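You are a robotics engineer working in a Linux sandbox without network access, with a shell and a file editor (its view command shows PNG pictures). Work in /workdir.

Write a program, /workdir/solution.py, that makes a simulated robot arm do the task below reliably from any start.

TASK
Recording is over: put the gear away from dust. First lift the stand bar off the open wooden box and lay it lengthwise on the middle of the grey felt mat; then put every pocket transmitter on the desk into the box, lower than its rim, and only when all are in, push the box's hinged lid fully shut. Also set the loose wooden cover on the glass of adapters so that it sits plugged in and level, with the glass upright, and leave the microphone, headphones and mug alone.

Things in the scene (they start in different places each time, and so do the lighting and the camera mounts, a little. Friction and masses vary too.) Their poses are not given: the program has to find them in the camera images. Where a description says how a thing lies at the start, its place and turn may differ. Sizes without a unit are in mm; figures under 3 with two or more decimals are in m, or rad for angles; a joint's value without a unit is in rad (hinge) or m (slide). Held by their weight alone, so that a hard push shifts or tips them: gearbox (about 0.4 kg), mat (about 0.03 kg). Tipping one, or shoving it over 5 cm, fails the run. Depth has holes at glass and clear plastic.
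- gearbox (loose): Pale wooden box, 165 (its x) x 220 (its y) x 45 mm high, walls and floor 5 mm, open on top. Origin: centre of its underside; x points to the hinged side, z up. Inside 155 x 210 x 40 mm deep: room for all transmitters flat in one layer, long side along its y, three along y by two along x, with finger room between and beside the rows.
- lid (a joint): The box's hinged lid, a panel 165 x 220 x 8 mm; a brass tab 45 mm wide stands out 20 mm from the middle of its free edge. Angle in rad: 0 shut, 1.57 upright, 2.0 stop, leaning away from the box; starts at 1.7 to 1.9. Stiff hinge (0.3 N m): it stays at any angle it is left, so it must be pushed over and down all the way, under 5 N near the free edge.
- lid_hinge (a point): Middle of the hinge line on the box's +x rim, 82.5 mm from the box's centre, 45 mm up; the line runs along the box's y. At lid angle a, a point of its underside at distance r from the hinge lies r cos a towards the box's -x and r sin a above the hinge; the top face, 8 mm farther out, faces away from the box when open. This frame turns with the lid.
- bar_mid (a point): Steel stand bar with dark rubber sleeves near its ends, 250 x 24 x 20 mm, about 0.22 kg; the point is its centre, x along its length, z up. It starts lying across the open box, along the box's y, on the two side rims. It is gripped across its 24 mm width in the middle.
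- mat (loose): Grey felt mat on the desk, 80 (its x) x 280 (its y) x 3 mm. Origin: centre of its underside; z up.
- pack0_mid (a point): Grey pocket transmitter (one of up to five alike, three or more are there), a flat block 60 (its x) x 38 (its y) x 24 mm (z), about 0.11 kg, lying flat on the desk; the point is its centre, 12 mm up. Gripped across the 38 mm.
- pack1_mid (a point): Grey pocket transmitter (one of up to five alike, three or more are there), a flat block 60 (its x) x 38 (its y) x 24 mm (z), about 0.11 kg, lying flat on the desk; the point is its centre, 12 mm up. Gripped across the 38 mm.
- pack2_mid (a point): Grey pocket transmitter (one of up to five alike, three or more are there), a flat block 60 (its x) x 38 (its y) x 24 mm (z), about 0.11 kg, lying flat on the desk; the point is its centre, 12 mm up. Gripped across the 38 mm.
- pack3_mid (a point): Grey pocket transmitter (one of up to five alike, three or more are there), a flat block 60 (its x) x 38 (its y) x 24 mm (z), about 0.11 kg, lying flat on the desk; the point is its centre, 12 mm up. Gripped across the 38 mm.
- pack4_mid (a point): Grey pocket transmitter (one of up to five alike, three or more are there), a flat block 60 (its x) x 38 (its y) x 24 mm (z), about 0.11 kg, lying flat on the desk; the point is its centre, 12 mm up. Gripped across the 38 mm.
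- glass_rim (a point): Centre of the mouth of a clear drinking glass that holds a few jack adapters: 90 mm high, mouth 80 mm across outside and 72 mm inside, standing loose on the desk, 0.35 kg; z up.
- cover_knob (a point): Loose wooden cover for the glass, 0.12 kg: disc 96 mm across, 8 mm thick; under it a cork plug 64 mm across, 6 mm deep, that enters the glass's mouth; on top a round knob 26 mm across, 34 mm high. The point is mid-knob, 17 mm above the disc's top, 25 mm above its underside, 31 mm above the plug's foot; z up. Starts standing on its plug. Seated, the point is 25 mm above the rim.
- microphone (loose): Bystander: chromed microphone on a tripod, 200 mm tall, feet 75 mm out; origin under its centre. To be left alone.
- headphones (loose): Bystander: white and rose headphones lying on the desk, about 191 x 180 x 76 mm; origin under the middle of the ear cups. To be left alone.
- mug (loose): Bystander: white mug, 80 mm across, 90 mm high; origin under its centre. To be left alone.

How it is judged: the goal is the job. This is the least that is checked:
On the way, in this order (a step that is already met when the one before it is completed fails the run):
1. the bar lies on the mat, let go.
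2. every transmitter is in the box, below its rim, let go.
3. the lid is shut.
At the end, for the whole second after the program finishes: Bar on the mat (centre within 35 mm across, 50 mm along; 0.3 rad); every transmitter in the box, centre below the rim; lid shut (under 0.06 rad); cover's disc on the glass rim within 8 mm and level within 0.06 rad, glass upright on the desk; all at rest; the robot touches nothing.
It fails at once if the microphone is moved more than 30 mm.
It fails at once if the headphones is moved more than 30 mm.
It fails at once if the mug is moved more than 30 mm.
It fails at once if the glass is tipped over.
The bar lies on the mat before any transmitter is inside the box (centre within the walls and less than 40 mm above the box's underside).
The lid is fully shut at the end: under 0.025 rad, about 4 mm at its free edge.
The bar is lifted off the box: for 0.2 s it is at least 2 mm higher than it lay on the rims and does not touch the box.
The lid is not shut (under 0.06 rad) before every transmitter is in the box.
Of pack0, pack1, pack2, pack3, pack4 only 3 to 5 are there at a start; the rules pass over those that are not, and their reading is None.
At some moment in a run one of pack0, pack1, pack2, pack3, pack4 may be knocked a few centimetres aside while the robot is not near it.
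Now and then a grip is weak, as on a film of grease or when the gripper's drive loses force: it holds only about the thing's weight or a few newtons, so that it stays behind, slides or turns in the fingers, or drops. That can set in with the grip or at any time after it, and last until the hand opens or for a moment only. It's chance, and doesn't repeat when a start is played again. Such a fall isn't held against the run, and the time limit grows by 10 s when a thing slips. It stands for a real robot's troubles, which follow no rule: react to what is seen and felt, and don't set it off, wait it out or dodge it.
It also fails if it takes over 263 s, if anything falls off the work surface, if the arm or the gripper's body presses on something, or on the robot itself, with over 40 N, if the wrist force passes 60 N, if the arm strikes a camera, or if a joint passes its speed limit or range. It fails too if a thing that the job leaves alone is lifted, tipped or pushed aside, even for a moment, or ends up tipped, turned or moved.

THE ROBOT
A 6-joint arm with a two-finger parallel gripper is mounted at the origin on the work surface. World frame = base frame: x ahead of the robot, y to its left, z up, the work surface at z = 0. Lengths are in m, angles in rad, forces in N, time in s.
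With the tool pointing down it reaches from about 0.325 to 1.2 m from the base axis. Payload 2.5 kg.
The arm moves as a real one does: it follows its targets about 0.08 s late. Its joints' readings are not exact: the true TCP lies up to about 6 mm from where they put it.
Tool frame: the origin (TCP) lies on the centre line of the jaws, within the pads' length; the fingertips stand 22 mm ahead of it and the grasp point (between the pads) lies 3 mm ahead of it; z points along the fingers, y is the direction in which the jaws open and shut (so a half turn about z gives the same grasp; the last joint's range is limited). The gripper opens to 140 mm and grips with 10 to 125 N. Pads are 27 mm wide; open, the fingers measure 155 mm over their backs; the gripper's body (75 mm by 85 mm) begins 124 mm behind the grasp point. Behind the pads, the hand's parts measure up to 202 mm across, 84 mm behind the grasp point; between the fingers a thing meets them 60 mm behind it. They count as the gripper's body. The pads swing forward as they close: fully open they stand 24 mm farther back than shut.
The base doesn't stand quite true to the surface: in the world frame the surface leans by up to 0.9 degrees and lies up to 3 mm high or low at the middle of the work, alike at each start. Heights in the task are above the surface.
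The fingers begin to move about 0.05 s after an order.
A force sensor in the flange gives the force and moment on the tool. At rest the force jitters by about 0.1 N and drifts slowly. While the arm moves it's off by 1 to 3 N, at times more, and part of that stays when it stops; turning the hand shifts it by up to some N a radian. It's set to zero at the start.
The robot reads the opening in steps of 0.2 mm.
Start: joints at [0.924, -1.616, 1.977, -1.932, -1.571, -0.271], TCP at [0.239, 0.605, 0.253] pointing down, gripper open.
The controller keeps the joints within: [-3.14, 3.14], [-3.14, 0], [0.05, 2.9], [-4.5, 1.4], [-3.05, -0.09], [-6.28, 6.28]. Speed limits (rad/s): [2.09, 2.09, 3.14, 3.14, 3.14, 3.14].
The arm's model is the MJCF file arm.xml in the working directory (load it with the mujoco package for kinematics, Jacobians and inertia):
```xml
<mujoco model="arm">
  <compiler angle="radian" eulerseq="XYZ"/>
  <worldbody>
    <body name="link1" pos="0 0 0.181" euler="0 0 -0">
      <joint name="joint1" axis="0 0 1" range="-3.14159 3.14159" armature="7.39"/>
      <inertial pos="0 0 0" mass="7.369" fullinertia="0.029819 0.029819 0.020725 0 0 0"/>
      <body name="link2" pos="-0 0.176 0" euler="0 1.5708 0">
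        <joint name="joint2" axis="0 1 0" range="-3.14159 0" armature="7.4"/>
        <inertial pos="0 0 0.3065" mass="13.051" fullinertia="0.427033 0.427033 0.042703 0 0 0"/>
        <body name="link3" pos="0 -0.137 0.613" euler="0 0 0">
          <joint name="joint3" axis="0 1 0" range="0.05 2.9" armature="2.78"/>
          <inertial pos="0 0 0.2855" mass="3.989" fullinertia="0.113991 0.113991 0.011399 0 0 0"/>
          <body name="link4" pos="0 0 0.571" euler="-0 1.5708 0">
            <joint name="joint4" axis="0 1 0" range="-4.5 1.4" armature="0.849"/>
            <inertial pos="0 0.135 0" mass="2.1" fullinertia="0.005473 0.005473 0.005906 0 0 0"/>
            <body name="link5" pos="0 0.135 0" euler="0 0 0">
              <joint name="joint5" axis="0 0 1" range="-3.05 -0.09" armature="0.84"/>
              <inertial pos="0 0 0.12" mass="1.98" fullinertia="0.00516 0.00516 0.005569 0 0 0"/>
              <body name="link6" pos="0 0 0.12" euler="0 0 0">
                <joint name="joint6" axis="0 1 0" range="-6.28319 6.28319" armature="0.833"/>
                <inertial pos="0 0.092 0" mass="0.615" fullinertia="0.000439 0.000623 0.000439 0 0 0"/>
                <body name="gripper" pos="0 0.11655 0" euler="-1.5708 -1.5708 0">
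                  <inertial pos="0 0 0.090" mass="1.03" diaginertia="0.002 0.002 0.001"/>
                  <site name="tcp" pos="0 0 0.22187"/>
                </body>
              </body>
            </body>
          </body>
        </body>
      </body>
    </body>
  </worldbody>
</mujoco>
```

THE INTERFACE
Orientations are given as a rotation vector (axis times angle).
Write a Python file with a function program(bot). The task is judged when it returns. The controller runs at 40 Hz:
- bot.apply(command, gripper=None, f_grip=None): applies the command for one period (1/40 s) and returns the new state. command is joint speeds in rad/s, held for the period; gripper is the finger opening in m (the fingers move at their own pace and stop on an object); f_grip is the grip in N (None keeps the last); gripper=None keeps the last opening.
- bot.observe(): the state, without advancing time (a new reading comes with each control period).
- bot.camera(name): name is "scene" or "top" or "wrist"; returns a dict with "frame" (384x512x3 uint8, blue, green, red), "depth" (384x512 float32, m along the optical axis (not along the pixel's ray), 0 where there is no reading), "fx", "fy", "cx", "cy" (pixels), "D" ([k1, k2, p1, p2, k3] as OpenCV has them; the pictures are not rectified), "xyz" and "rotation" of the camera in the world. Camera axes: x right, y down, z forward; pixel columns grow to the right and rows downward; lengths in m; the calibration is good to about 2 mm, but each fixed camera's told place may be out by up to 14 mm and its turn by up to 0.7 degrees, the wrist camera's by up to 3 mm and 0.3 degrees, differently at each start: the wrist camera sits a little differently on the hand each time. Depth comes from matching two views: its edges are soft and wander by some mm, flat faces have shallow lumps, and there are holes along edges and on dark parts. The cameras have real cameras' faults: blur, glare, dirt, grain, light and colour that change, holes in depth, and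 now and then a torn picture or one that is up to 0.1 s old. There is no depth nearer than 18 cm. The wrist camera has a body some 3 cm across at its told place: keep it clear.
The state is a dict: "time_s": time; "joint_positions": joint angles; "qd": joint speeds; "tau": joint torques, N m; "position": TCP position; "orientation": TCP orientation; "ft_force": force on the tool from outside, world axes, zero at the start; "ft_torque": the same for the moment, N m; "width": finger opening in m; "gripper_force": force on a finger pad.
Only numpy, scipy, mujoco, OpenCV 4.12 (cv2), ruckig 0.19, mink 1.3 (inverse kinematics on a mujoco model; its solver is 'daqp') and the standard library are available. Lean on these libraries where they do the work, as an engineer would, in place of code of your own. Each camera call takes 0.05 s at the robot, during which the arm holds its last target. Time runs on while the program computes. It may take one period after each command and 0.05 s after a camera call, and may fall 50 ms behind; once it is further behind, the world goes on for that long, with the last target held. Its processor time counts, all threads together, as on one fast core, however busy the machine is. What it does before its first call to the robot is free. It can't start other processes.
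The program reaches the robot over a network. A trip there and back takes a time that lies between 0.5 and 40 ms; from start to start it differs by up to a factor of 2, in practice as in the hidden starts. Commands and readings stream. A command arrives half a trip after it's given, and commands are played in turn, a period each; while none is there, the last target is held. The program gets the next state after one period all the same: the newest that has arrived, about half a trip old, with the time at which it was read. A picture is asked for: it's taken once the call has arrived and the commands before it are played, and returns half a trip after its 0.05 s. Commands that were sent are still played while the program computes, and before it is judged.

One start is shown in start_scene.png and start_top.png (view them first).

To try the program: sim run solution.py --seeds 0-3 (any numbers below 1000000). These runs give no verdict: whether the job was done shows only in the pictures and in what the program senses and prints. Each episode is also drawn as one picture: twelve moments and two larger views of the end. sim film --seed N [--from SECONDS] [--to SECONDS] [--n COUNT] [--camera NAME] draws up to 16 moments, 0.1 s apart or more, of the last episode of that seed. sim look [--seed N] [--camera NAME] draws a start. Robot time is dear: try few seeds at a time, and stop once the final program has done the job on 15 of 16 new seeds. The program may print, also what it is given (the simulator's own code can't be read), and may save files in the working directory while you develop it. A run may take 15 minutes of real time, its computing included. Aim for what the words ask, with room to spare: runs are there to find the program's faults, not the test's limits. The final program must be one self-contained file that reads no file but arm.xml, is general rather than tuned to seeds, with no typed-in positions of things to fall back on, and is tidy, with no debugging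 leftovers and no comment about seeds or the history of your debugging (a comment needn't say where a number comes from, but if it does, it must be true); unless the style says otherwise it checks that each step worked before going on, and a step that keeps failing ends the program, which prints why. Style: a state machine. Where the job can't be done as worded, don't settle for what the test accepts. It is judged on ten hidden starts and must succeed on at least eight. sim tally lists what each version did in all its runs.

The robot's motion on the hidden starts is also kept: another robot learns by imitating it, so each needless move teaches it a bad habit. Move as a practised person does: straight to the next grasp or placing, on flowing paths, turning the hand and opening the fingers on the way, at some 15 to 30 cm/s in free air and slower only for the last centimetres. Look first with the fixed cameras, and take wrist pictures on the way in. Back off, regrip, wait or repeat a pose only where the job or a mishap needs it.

View /workdir/start_scene.png

View /workdir/start_top.png

```bash
cd /workdir; ls -la; sim --help; sim run --help; sim look --help; sim film --help; nproc; python -V
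```

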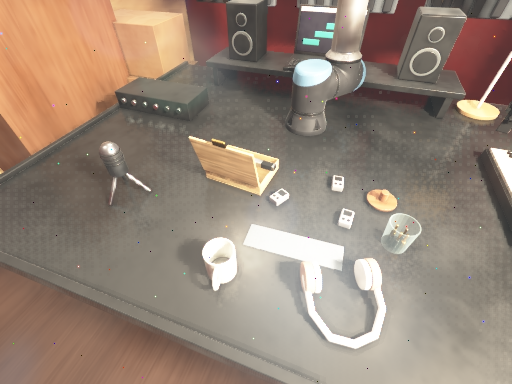

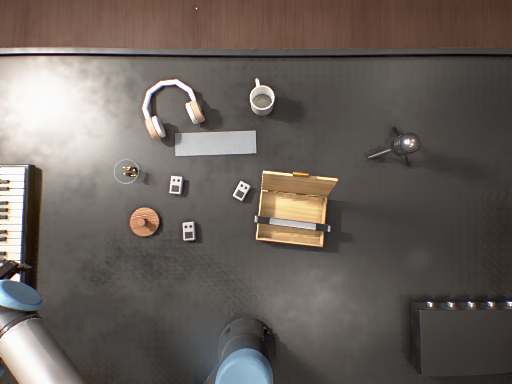

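```text
total 440
drwxr-xr-x  3 agent agent   4096 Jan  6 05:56 .
drwxr-xr-x 23 root  root    4096 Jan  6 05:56 ..
-rw-r--r--  1 agent agent   1916 Jan  1  1970 arm.xml
drwxr-xr-x  2 agent agent   4096 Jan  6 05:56 pics
-rw-r--r--  1 agent agent 232484 Jan  1  1970 start_scene.png
-rw-r--r--  1 agent agent 199650 Jan  1  1970 start_top.png
usage: sim [-h] {run,look,film,tally} ...

positional arguments:
  {run,look,film,tally}

options:
  -h, --help            show this help message and exit
usage: sim run [-h] [--seeds SEEDS] [--film] program

positional arguments:
  program

options:
  -h, --help     show this help message and exit
  --seeds SEEDS
  --film
usage: sim look [-h] [--seed SEED] [--camera CAMERA]

options:
  -h, --help       show this help message and exit
  --seed SEED
  --camera CAMERA
usage: sim film [-h] [--seed SEED] [--from START] [--to STOP] [--n N]
                [--camera CAMERA]

options:
  -h, --help       show this help message and exit
  --seed SEED
  --from START
  --to STOP
  --n N
  --camera CAMERA
4
Python 3.13.15
```

```bash
cd /workdir; mkdir -p dev data; cat > dev/cap.py <<'E'
import numpy as np, pickle, time, os
def program(bot):
    out={'state':bot.observe()}
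    for n in ['top','scene','wrist']:
        out[n]=[bot.camera(n) for _ in range(3)]
    i=0
    while os.path.exists(f'data/start{i}.pkl'): i+=1
    pickle.dump(out,open(f'data/start{i}.pkl','wb'))
    print(i,out['state'])
    for n in ['top','scene','wrist']:
        print(n,{k:v for k,v in out[n][0].items() if k not in('frame','depth')})
E
time sim run dev/cap.py --seeds 0-1; ls data pics
```

```text
seed 0: ran (1.9 s, 0.05 s of it while the program computed)
  peaks (forces smoothed over 0.04 s; joint_speed as a share of its limit): {'wrist_N': 0.03, 'joint_speed': 0.0}
  printed:
    1 {'time_s': 0.0, 'joint_positions': array([ 0.92399882, -1.6163004 ,  1.97740215, -1.93189955, -1.57079907,
           -0.27100339]), 'qd': array([ 0.00081425, -0.0006586 , -0.00148896, -0.00076627, -0.00175573,
            0.00043722]), 'tau': array([-4.38465362e-01, -4.07203416e+01, -4.45292851e+01, -4.24421544e+00,
           -2.63296599e-02,  1.79463991e-03]), 'position': array([0.23856996, 0.60464932, 0.2532124 ]), 'orientation': array([2.59729118e+00, 1.76739061e+00, 3.56811983e-06]), 'ft_force': array([0., 0., 0.]), 'ft_torque': array([-5.52219467e-05, -7.76990432e-04,  4.70009593e-04]), 'gripper_force': 0.0, 'width': 0.13994399999999999}
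    top {'fx': 379.44000000000005, 'fy': 379.44000000000005, 'cx': 260.86, 'cy': 169.57999999999998, 'D': array([ 0.16, -0.22,  0.  ,  0.  ,  0.  ]), 'xyz': array([ 0.48896213, -0.06417559,  1.29623316]), 'rotation': array([-2.1550923 ,  2.18449082, -0.08882783])}
    scene {'fx': 263.6088888888889, 'fy': 263.6088888888889, 'cx': 255.5, 'cy': 191.5, 'D': array([-0.0091,  0.0116,  0.    ,  0.    ,  0.    ]), 'xyz': array([1.10853825, 0.15177995, 0.66860766]), 'rotation': array([-1.43494129, -2.13218218,  0.82759453])}
    wrist {'fx': 187.1035255354201, 'fy': 186.75558484349256, 'cx': 264.0593410214168, 'cy': 196.04853377265238, 'D': array([0., 0., 0., 0., 0.]), 'xyz': array([0.25457993, 0.67342538, 0.45543333]), 'rotation': array([ 2.88237681, -0.54667475, -0.05819569])}
seed 1: ran (1.93 s, 0.08 s of it while the program computed)
  peaks (forces smoothed over 0.04 s; joint_speed as a share of its limit): {'wrist_N': 0.03, 'joint_speed': 0.0}
  printed:
    0 {'time_s': 0.0, 'joint_positions': array([ 0.92400031, -1.61629903,  1.97740007, -1.93190104, -1.57079865,
           -0.27099943]), 'qd': array([-0.00039471,  0.00019364, -0.00123111, -0.00011142,  0.00160844,
            0.00196265]), 'tau': array([-4.37476128e-01, -4.07263235e+01, -4.45270273e+01, -4.24353798e+00,
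           -2.12887413e-02,  4.21799378e-03]), 'position': array([0.23856999, 0.60465115, 0.25321309]), 'orientation': array([2.59729427e+00, 1.76738803e+00, 6.63463074e-06]), 'ft_force': array([0., 0., 0.]), 'ft_torque': array([0.00900576, 0.00600349, 0.00339347]), 'gripper_force': 0.0, 'width': 0.13994399999999999}
    top {'fx': 379.44000000000005, 'fy': 379.44000000000005, 'cx': 260.86, 'cy': 169.57999999999998, 'D': array([ 0.16, -0.22,  0.  ,  0.  ,  0.  ]), 'xyz': array([ 0.46169684, -0.05075679,  1.31134526]), 'rotation': array([-2.137814  ,  2.1830683 , -0.08872405])}
    scene {'fx': 263.6088888888889, 'fy': 263.6088888888889, 'cx': 255.5, 'cy': 191.5, 'D': array([-0.0091,  0.0116,  0.    ,  0.    ,  0.    ]), 'xyz': array([1.11437468, 0.13324064, 0.62229767]), 'rotation': array([-1.47605623, -2.07561324,  0.82800903])}
    wrist {'fx': 187.1035255354201, 'fy': 186.75558484349256, 'cx': 264.0593410214168, 'cy': 196.04853377265238, 'D': array([0., 0., 0., 0., 0.]), 'xyz': array([0.25458093, 0.67342478, 0.45543307]), 'rotation': array([ 2.88237597, -0.54667431, -0.05819355])}
2 run
data:
start0.pkl
start1.pkl

pics:

real	0m23.863s
user	0m0.026s
sys	0m0.007s
```

```bash
cd /workdir; sed -i 's/^    print(i,out.*/    print(i)/; /for n in \[.top.,.scene.,.wrist.\]:$/{x;s/^/x/;/xx/{x;d};x}; /print(n,{k/d' dev/cap.py; sed -i "s|    i=0|    i=os.getpid()*0|" dev/cap.py; cat dev/cap.py; time sim run dev/cap.py --seeds 2-11 | grep -A2 seed | grep -v peaks; ls data
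cat > dev/view.py <<'E'
import pickle,sys,cv2,numpy as np,glob
fs=sorted(glob.glob('data/start*.pkl'),key=lambda s:int(s[10:-4]))
for n in ['top','scene']:
    ims=[pickle.load(open(f,'rb'))[n][0]['frame'] for f in fs]
    while len(ims)%3: ims.append(ims[0]*0)
    cv2.imwrite(f'pics/all_{n}.png',np.vstack([np.hstack(ims[i:i+3]) for i in range(0,len(ims),3)]))
E
python dev/view.py
```

```text
import numpy as np, pickle, time, os
def program(bot):
    out={'state':bot.observe()}
    for n in ['top','scene','wrist']:
        out[n]=[bot.camera(n) for _ in range(3)]
    i=os.getpid()*0
    while os.path.exists(f'data/start{i}.pkl'): i+=1
    pickle.dump(out,open(f'data/start{i}.pkl','wb'))
    print(i)
seed 2: ran (1.82 s)
  printed:
--
seed 3: ran (1.85 s)
  printed:
--
seed 4: ran (1.89 s)
  printed:
--
seed 5: ran (1.88 s)
  printed:
--
seed 6: ran (1.85 s)
  printed:
--
seed 7: ran (1.85 s)
  printed:
--
seed 8: ran (1.84 s)
  printed:
--
seed 9: ran (1.89 s)
  printed:
--
seed 10: ran (1.86 s)
  printed:
--
seed 11: ran (1.82 s)
  printed:
start0.pkl
start1.pkl
start10.pkl
start11.pkl
start2.pkl
start3.pkl
start4.pkl
start5.pkl
start6.pkl
start7.pkl
start8.pkl
start9.pkl

real	0m28.042s
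user	0m0.049s
sys	0m0.005s
```

View /workdir/pics/all_top.png

View /workdir/pics/all_scene.png

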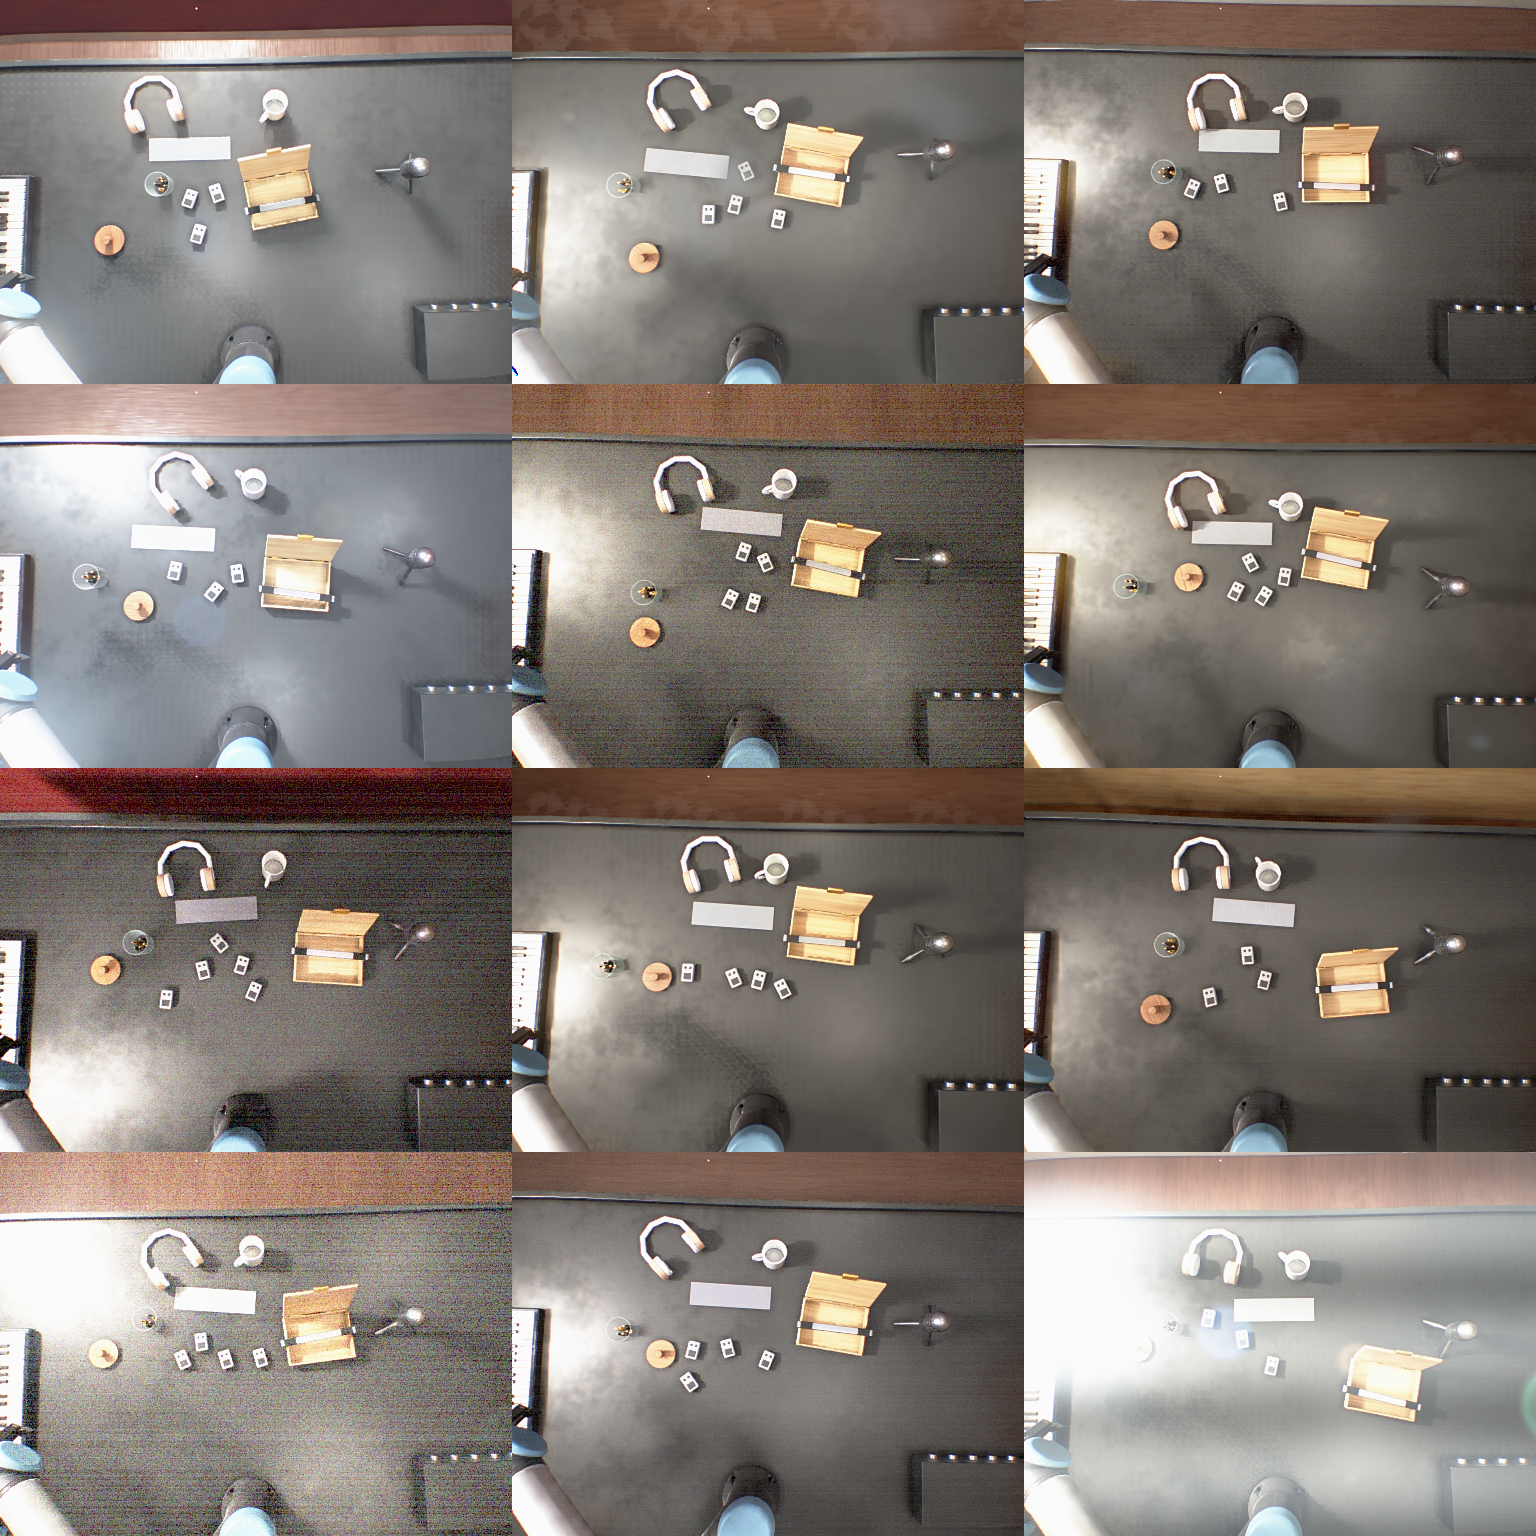

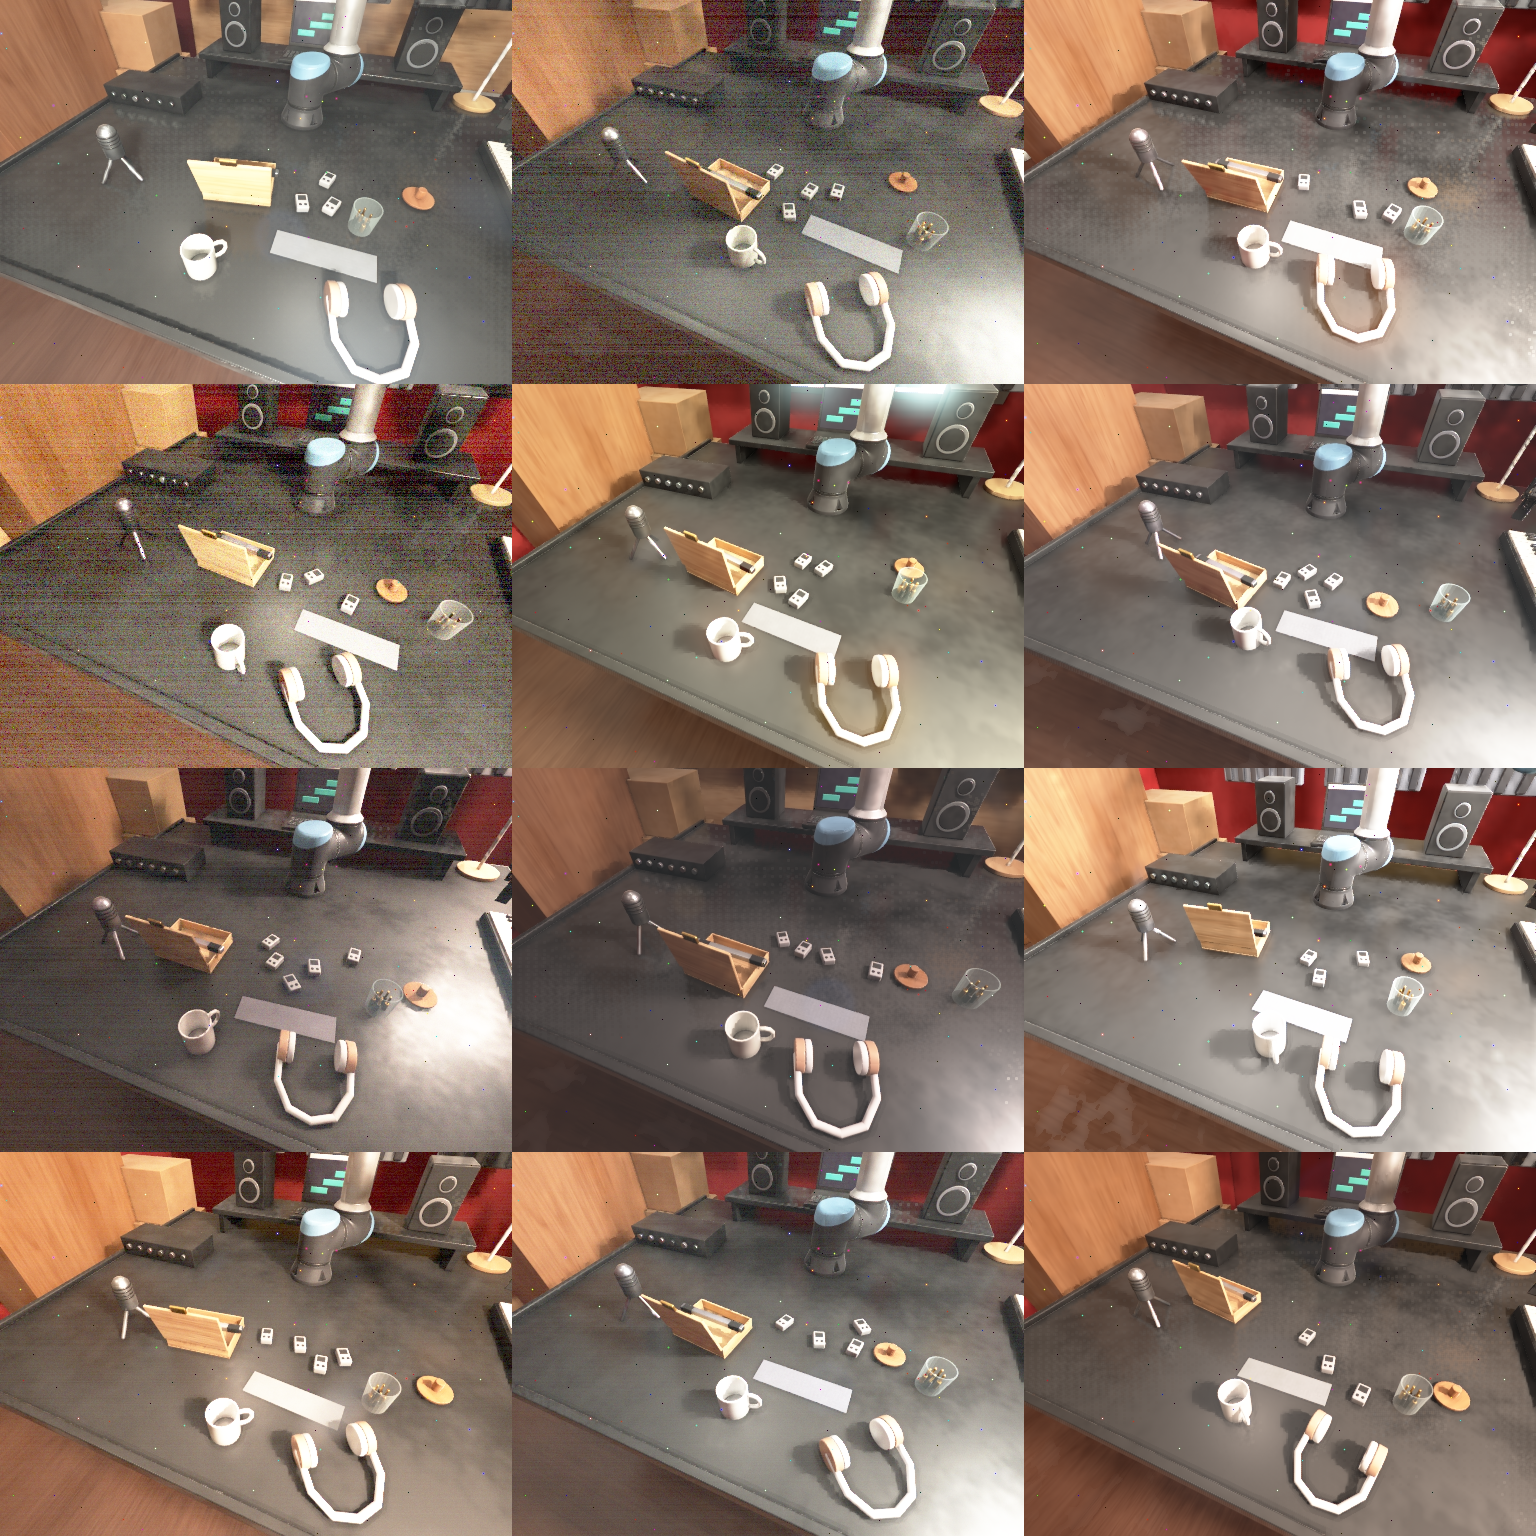

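```bash
cd /workdir; cat > dev/hm.py <<'E'
import pickle,sys,cv2,numpy as np,glob
from scipy.spatial.transform import Rotation as Ro
def rays(c):
    K=np.array([[c['fx'],0,c['cx']],[0,c['fy'],c['cy']],[0,0,1]])
    u,v=np.meshgrid(np.arange(512.),np.arange(384.))
    p=cv2.undistortPoints(np.stack([u,v],-1).reshape(-1,1,2),K,c['D']).reshape(384,512,2)
    return np.dstack([p,np.ones((384,512))])
def cloud(c):
    return (rays(c)*c['depth'][...,None])@Ro.from_rotvec(c['rotation']).as_matrix().T+c['xyz']
def hv(c,lo=-.02,hi=.1):
    P=cloud(c); im=cv2.applyColorMap(np.clip((P[...,2]-lo)/(hi-lo)*255,0,255).astype(np.uint8),cv2.COLORMAP_TURBO); im[c['depth']==0]=0
    return im
if __name__=='__main__':
    rows=[]
    for i in map(int,sys.argv[1:]):
        d=pickle.load(open(f'data/start{i}.pkl','rb'))
        rows.append(np.hstack([hv(d['top'][0]),hv(d['scene'][0]),hv(d['wrist'][0]),d['wrist'][0]['frame']]))
    cv2.imwrite('pics/a.png',np.vstack(rows))
E
python dev/hm.py 0 4 11
```

View /workdir/pics/a.png

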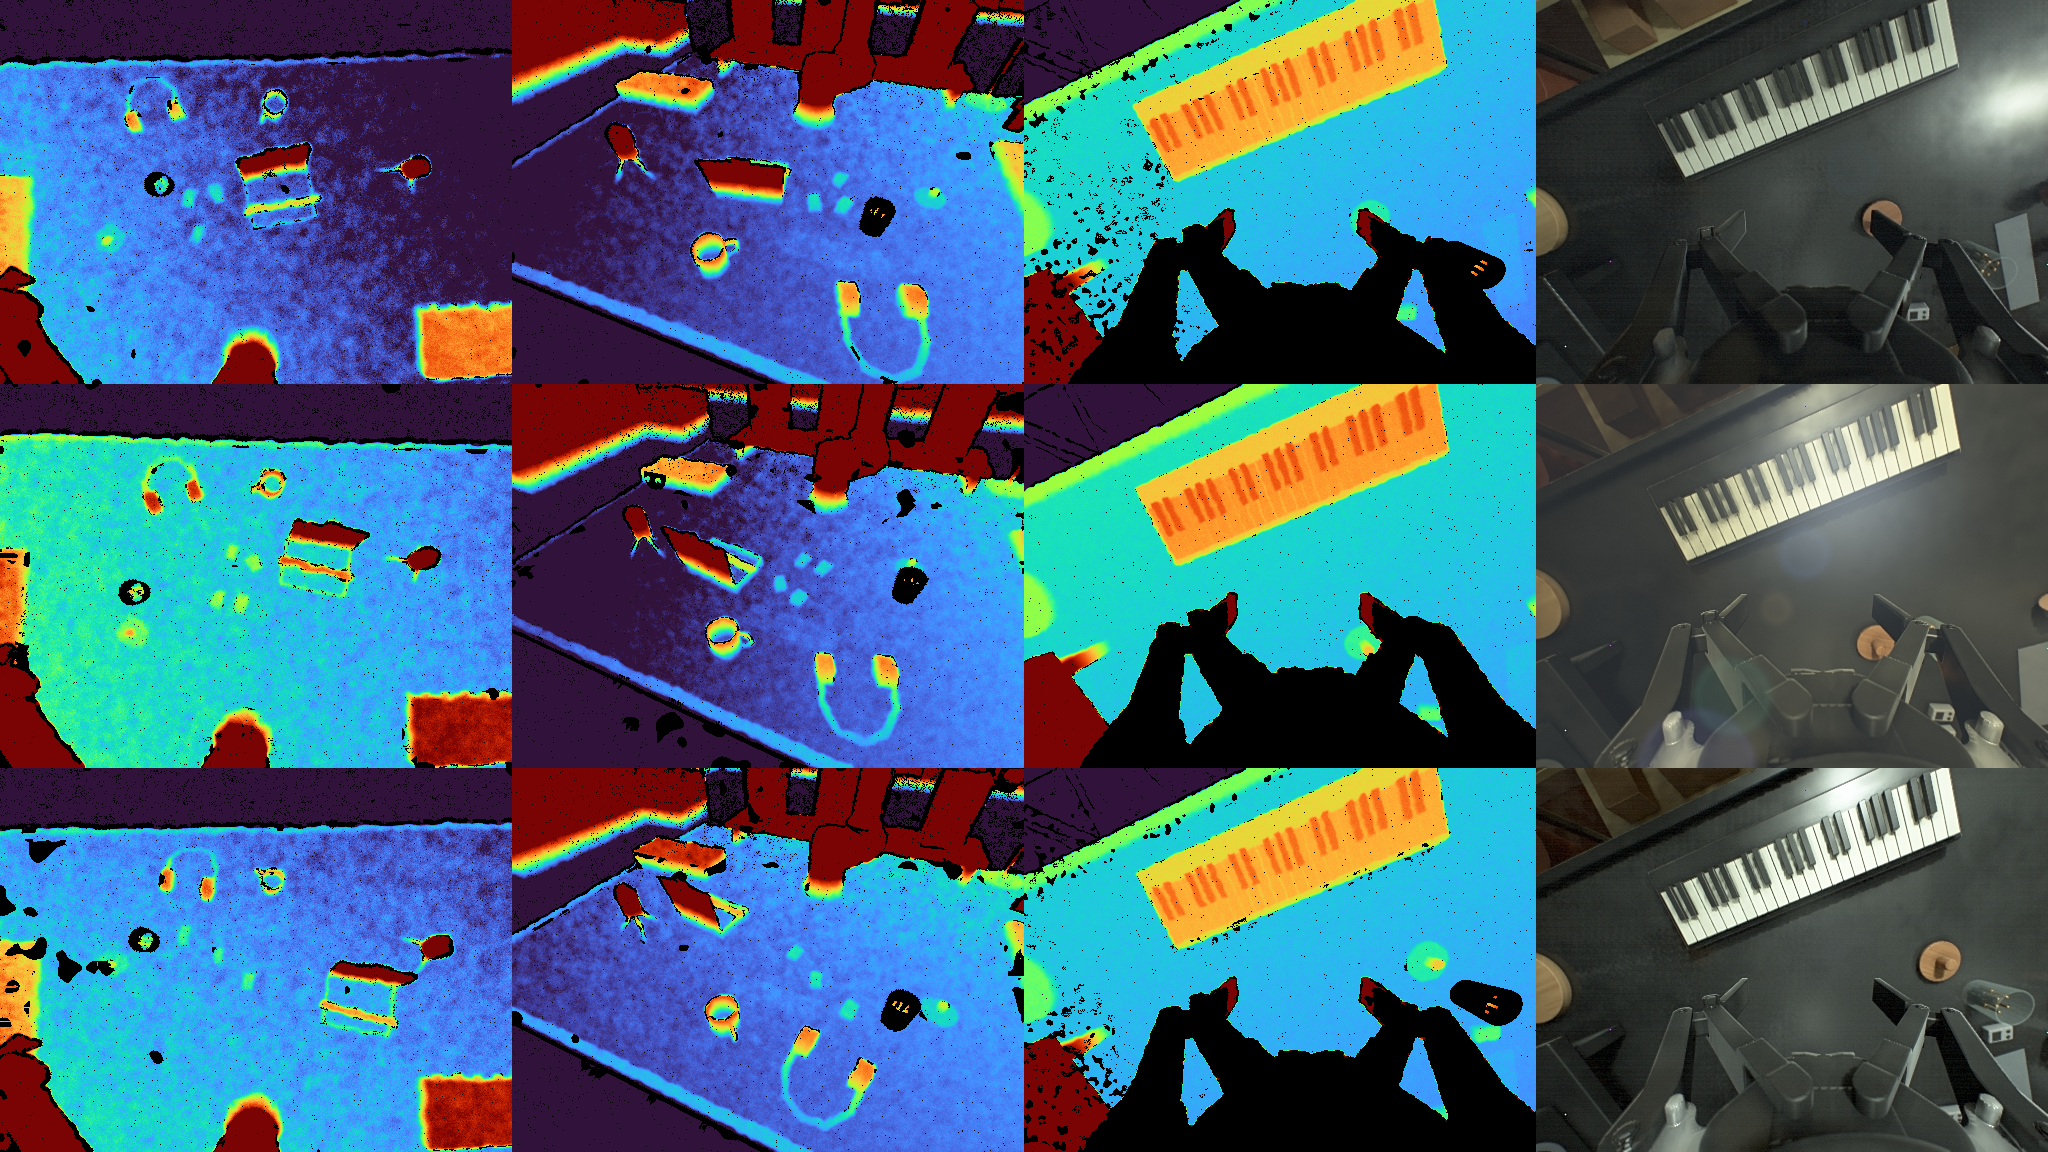

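```bash
cd /workdir; cat > dev/exp1.py <<'E'
import numpy as np, pickle, mujoco
from scipy.spatial.transform import Rotation as Ro, Slerp
m=mujoco.MjModel.from_xml_path('arm.xml'); d=mujoco.MjData(m)
def fk(q):
    d.qpos[:]=q; mujoco.mj_kinematics(m,d); mujoco.mj_comPos(m,d)
    return d.site_xpos[0].copy(), d.site_xmat[0].reshape(3,3).copy()
def ik(q,p,R):
    q=q.copy(); J=np.zeros((6,6))
    for _ in range(3):
        p0,R0=fk(q); mujoco.mj_jacSite(m,d,J[:3],J[3:],0)
        q+=np.linalg.solve(J,np.r_[p-p0,Ro.from_matrix(R@R0.T).as_rotvec()])
    return q
def program(bot):
    s=bot.observe(); q=s['joint_positions'].copy(); log=[]; out={}
    def step(qn,g=None,f=None,tag=''):
        nonlocal q,s
        s=bot.apply((qn-q)*40,g,f); q=qn; log.append((tag,q.copy(),s))
    def hold(n,g=None,f=None,tag=''):
        for _ in range(n): step(q,g,f,tag)
    def move(p,R,T,g=None,pics=None,tag=''):
        p0,R0=fk(q); sl=Slerp([0,1],Ro.from_matrix([R0,R])); n=int(T*40)
        for i in range(1,n+1):
            u=i/n; u=u**3*(10-15*u+6*u*u)
            step(ik(q,p0+(p-p0)*u,sl(min(u,1)).as_matrix()),g,tag=tag)
            if pics is not None and i%6==0: pics.append((bot.camera('wrist'),q.copy(),s,bot.observe()))
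    p0,R0=fk(q)
    c=bot.camera('wrist'); print('cam in tool',R0.T@(c['xyz']-p0), R0.T@Ro.from_rotvec(c['rotation']).as_matrix(), R0)
    hold(60,0.0,20,'close')
    out['mov']=[]
    move(np.r_[p0[:2],0.05],R0,2.5,pics=out['mov'],tag='desc')
    hold(10)
    for w in (0.0,0.05):
        hold(25,w,tag='w')
        out['still%g'%w]=bot.camera('wrist')
        f0=s['ft_force'][2]
        for i in range(200):
            p,R=fk(q); step(ik(q,p-[0,0,0.015/40],R0),tag='touch')
            if s['ft_force'][2]-f0>4: break
        print('touch',w,s['position'],fk(q)[0]); hold(12,tag='touch'); print(s['ft_force'],s['position'])
        move(np.r_[p0[:2],0.04],R0,.6)
    move(p0+[0,0,.05],R0,1.5)
    c=bot.camera('scene'); Rc=Ro.from_rotvec(c['rotation']).as_matrix()
    cam=R0.T@(bot.camera('wrist')['xyz']-fk(q)[0]); sg=np.sign(cam[0])
    z=Rc[:,1]; x=sg*Rc[:,2]; R=np.c_[x,np.cross(z,x),z]
    move(c['xyz']+Rc[:,2]*.36+z*.06,R,5,tag='far')
    hold(10); out['hand']=[]
    for w in (0,.024,.04,.05,.06,.08,.14):
        hold(30,w,tag='w'); out['hand'].append((s,bot.camera('scene'),bot.camera('wrist')))
    out['log']=log
    pickle.dump(out,open('data/exp1.pkl','wb'))
E
sim run dev/exp1.py --seeds 0; ls pics
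```

```text
seed 0: ran (24.97 s, 0.38 s of it while the program computed)
  peaks (forces smoothed over 0.04 s; joint_speed as a share of its limit): {'wrist_N': 51.76, 'joint_speed': 0.45}
  printed:
    cam in tool [ 0.06985206 -0.01034809 -0.20222809] [[ 8.98936397e-04 -9.77821949e-01 -2.09435975e-01]
     [ 9.99999573e-01  9.23568439e-04 -1.98126294e-05]
     [ 2.12801681e-04 -2.09435868e-01  9.77822362e-01]] [[ 3.67007930e-01  9.30217813e-01  2.06599179e-06]
     [ 9.30217813e-01 -3.67007930e-01 -7.69376028e-06]
     [-6.39863749e-06  4.74549340e-06 -1.00000000e+00]]
    touch 0.0 [0.2386228  0.60471108 0.03367139] [0.23857013 0.60464824 0.032375  ]
    [-12.22553606 -21.19204989  43.47572631] [0.23869618 0.60479697 0.03356406]
    touch 0.05 [0.2385722  0.60466013 0.03219444] [0.23857013 0.60464824 0.031     ]
    [ -8.43857028 -15.5307443   33.07672866] [0.23863678 0.60487206 0.03194284]
seed 0 drawn, picture: /workdir/pics/film_13_0.png
1 run
a.png
all_scene.png
all_top.png
film_13_0.png
```

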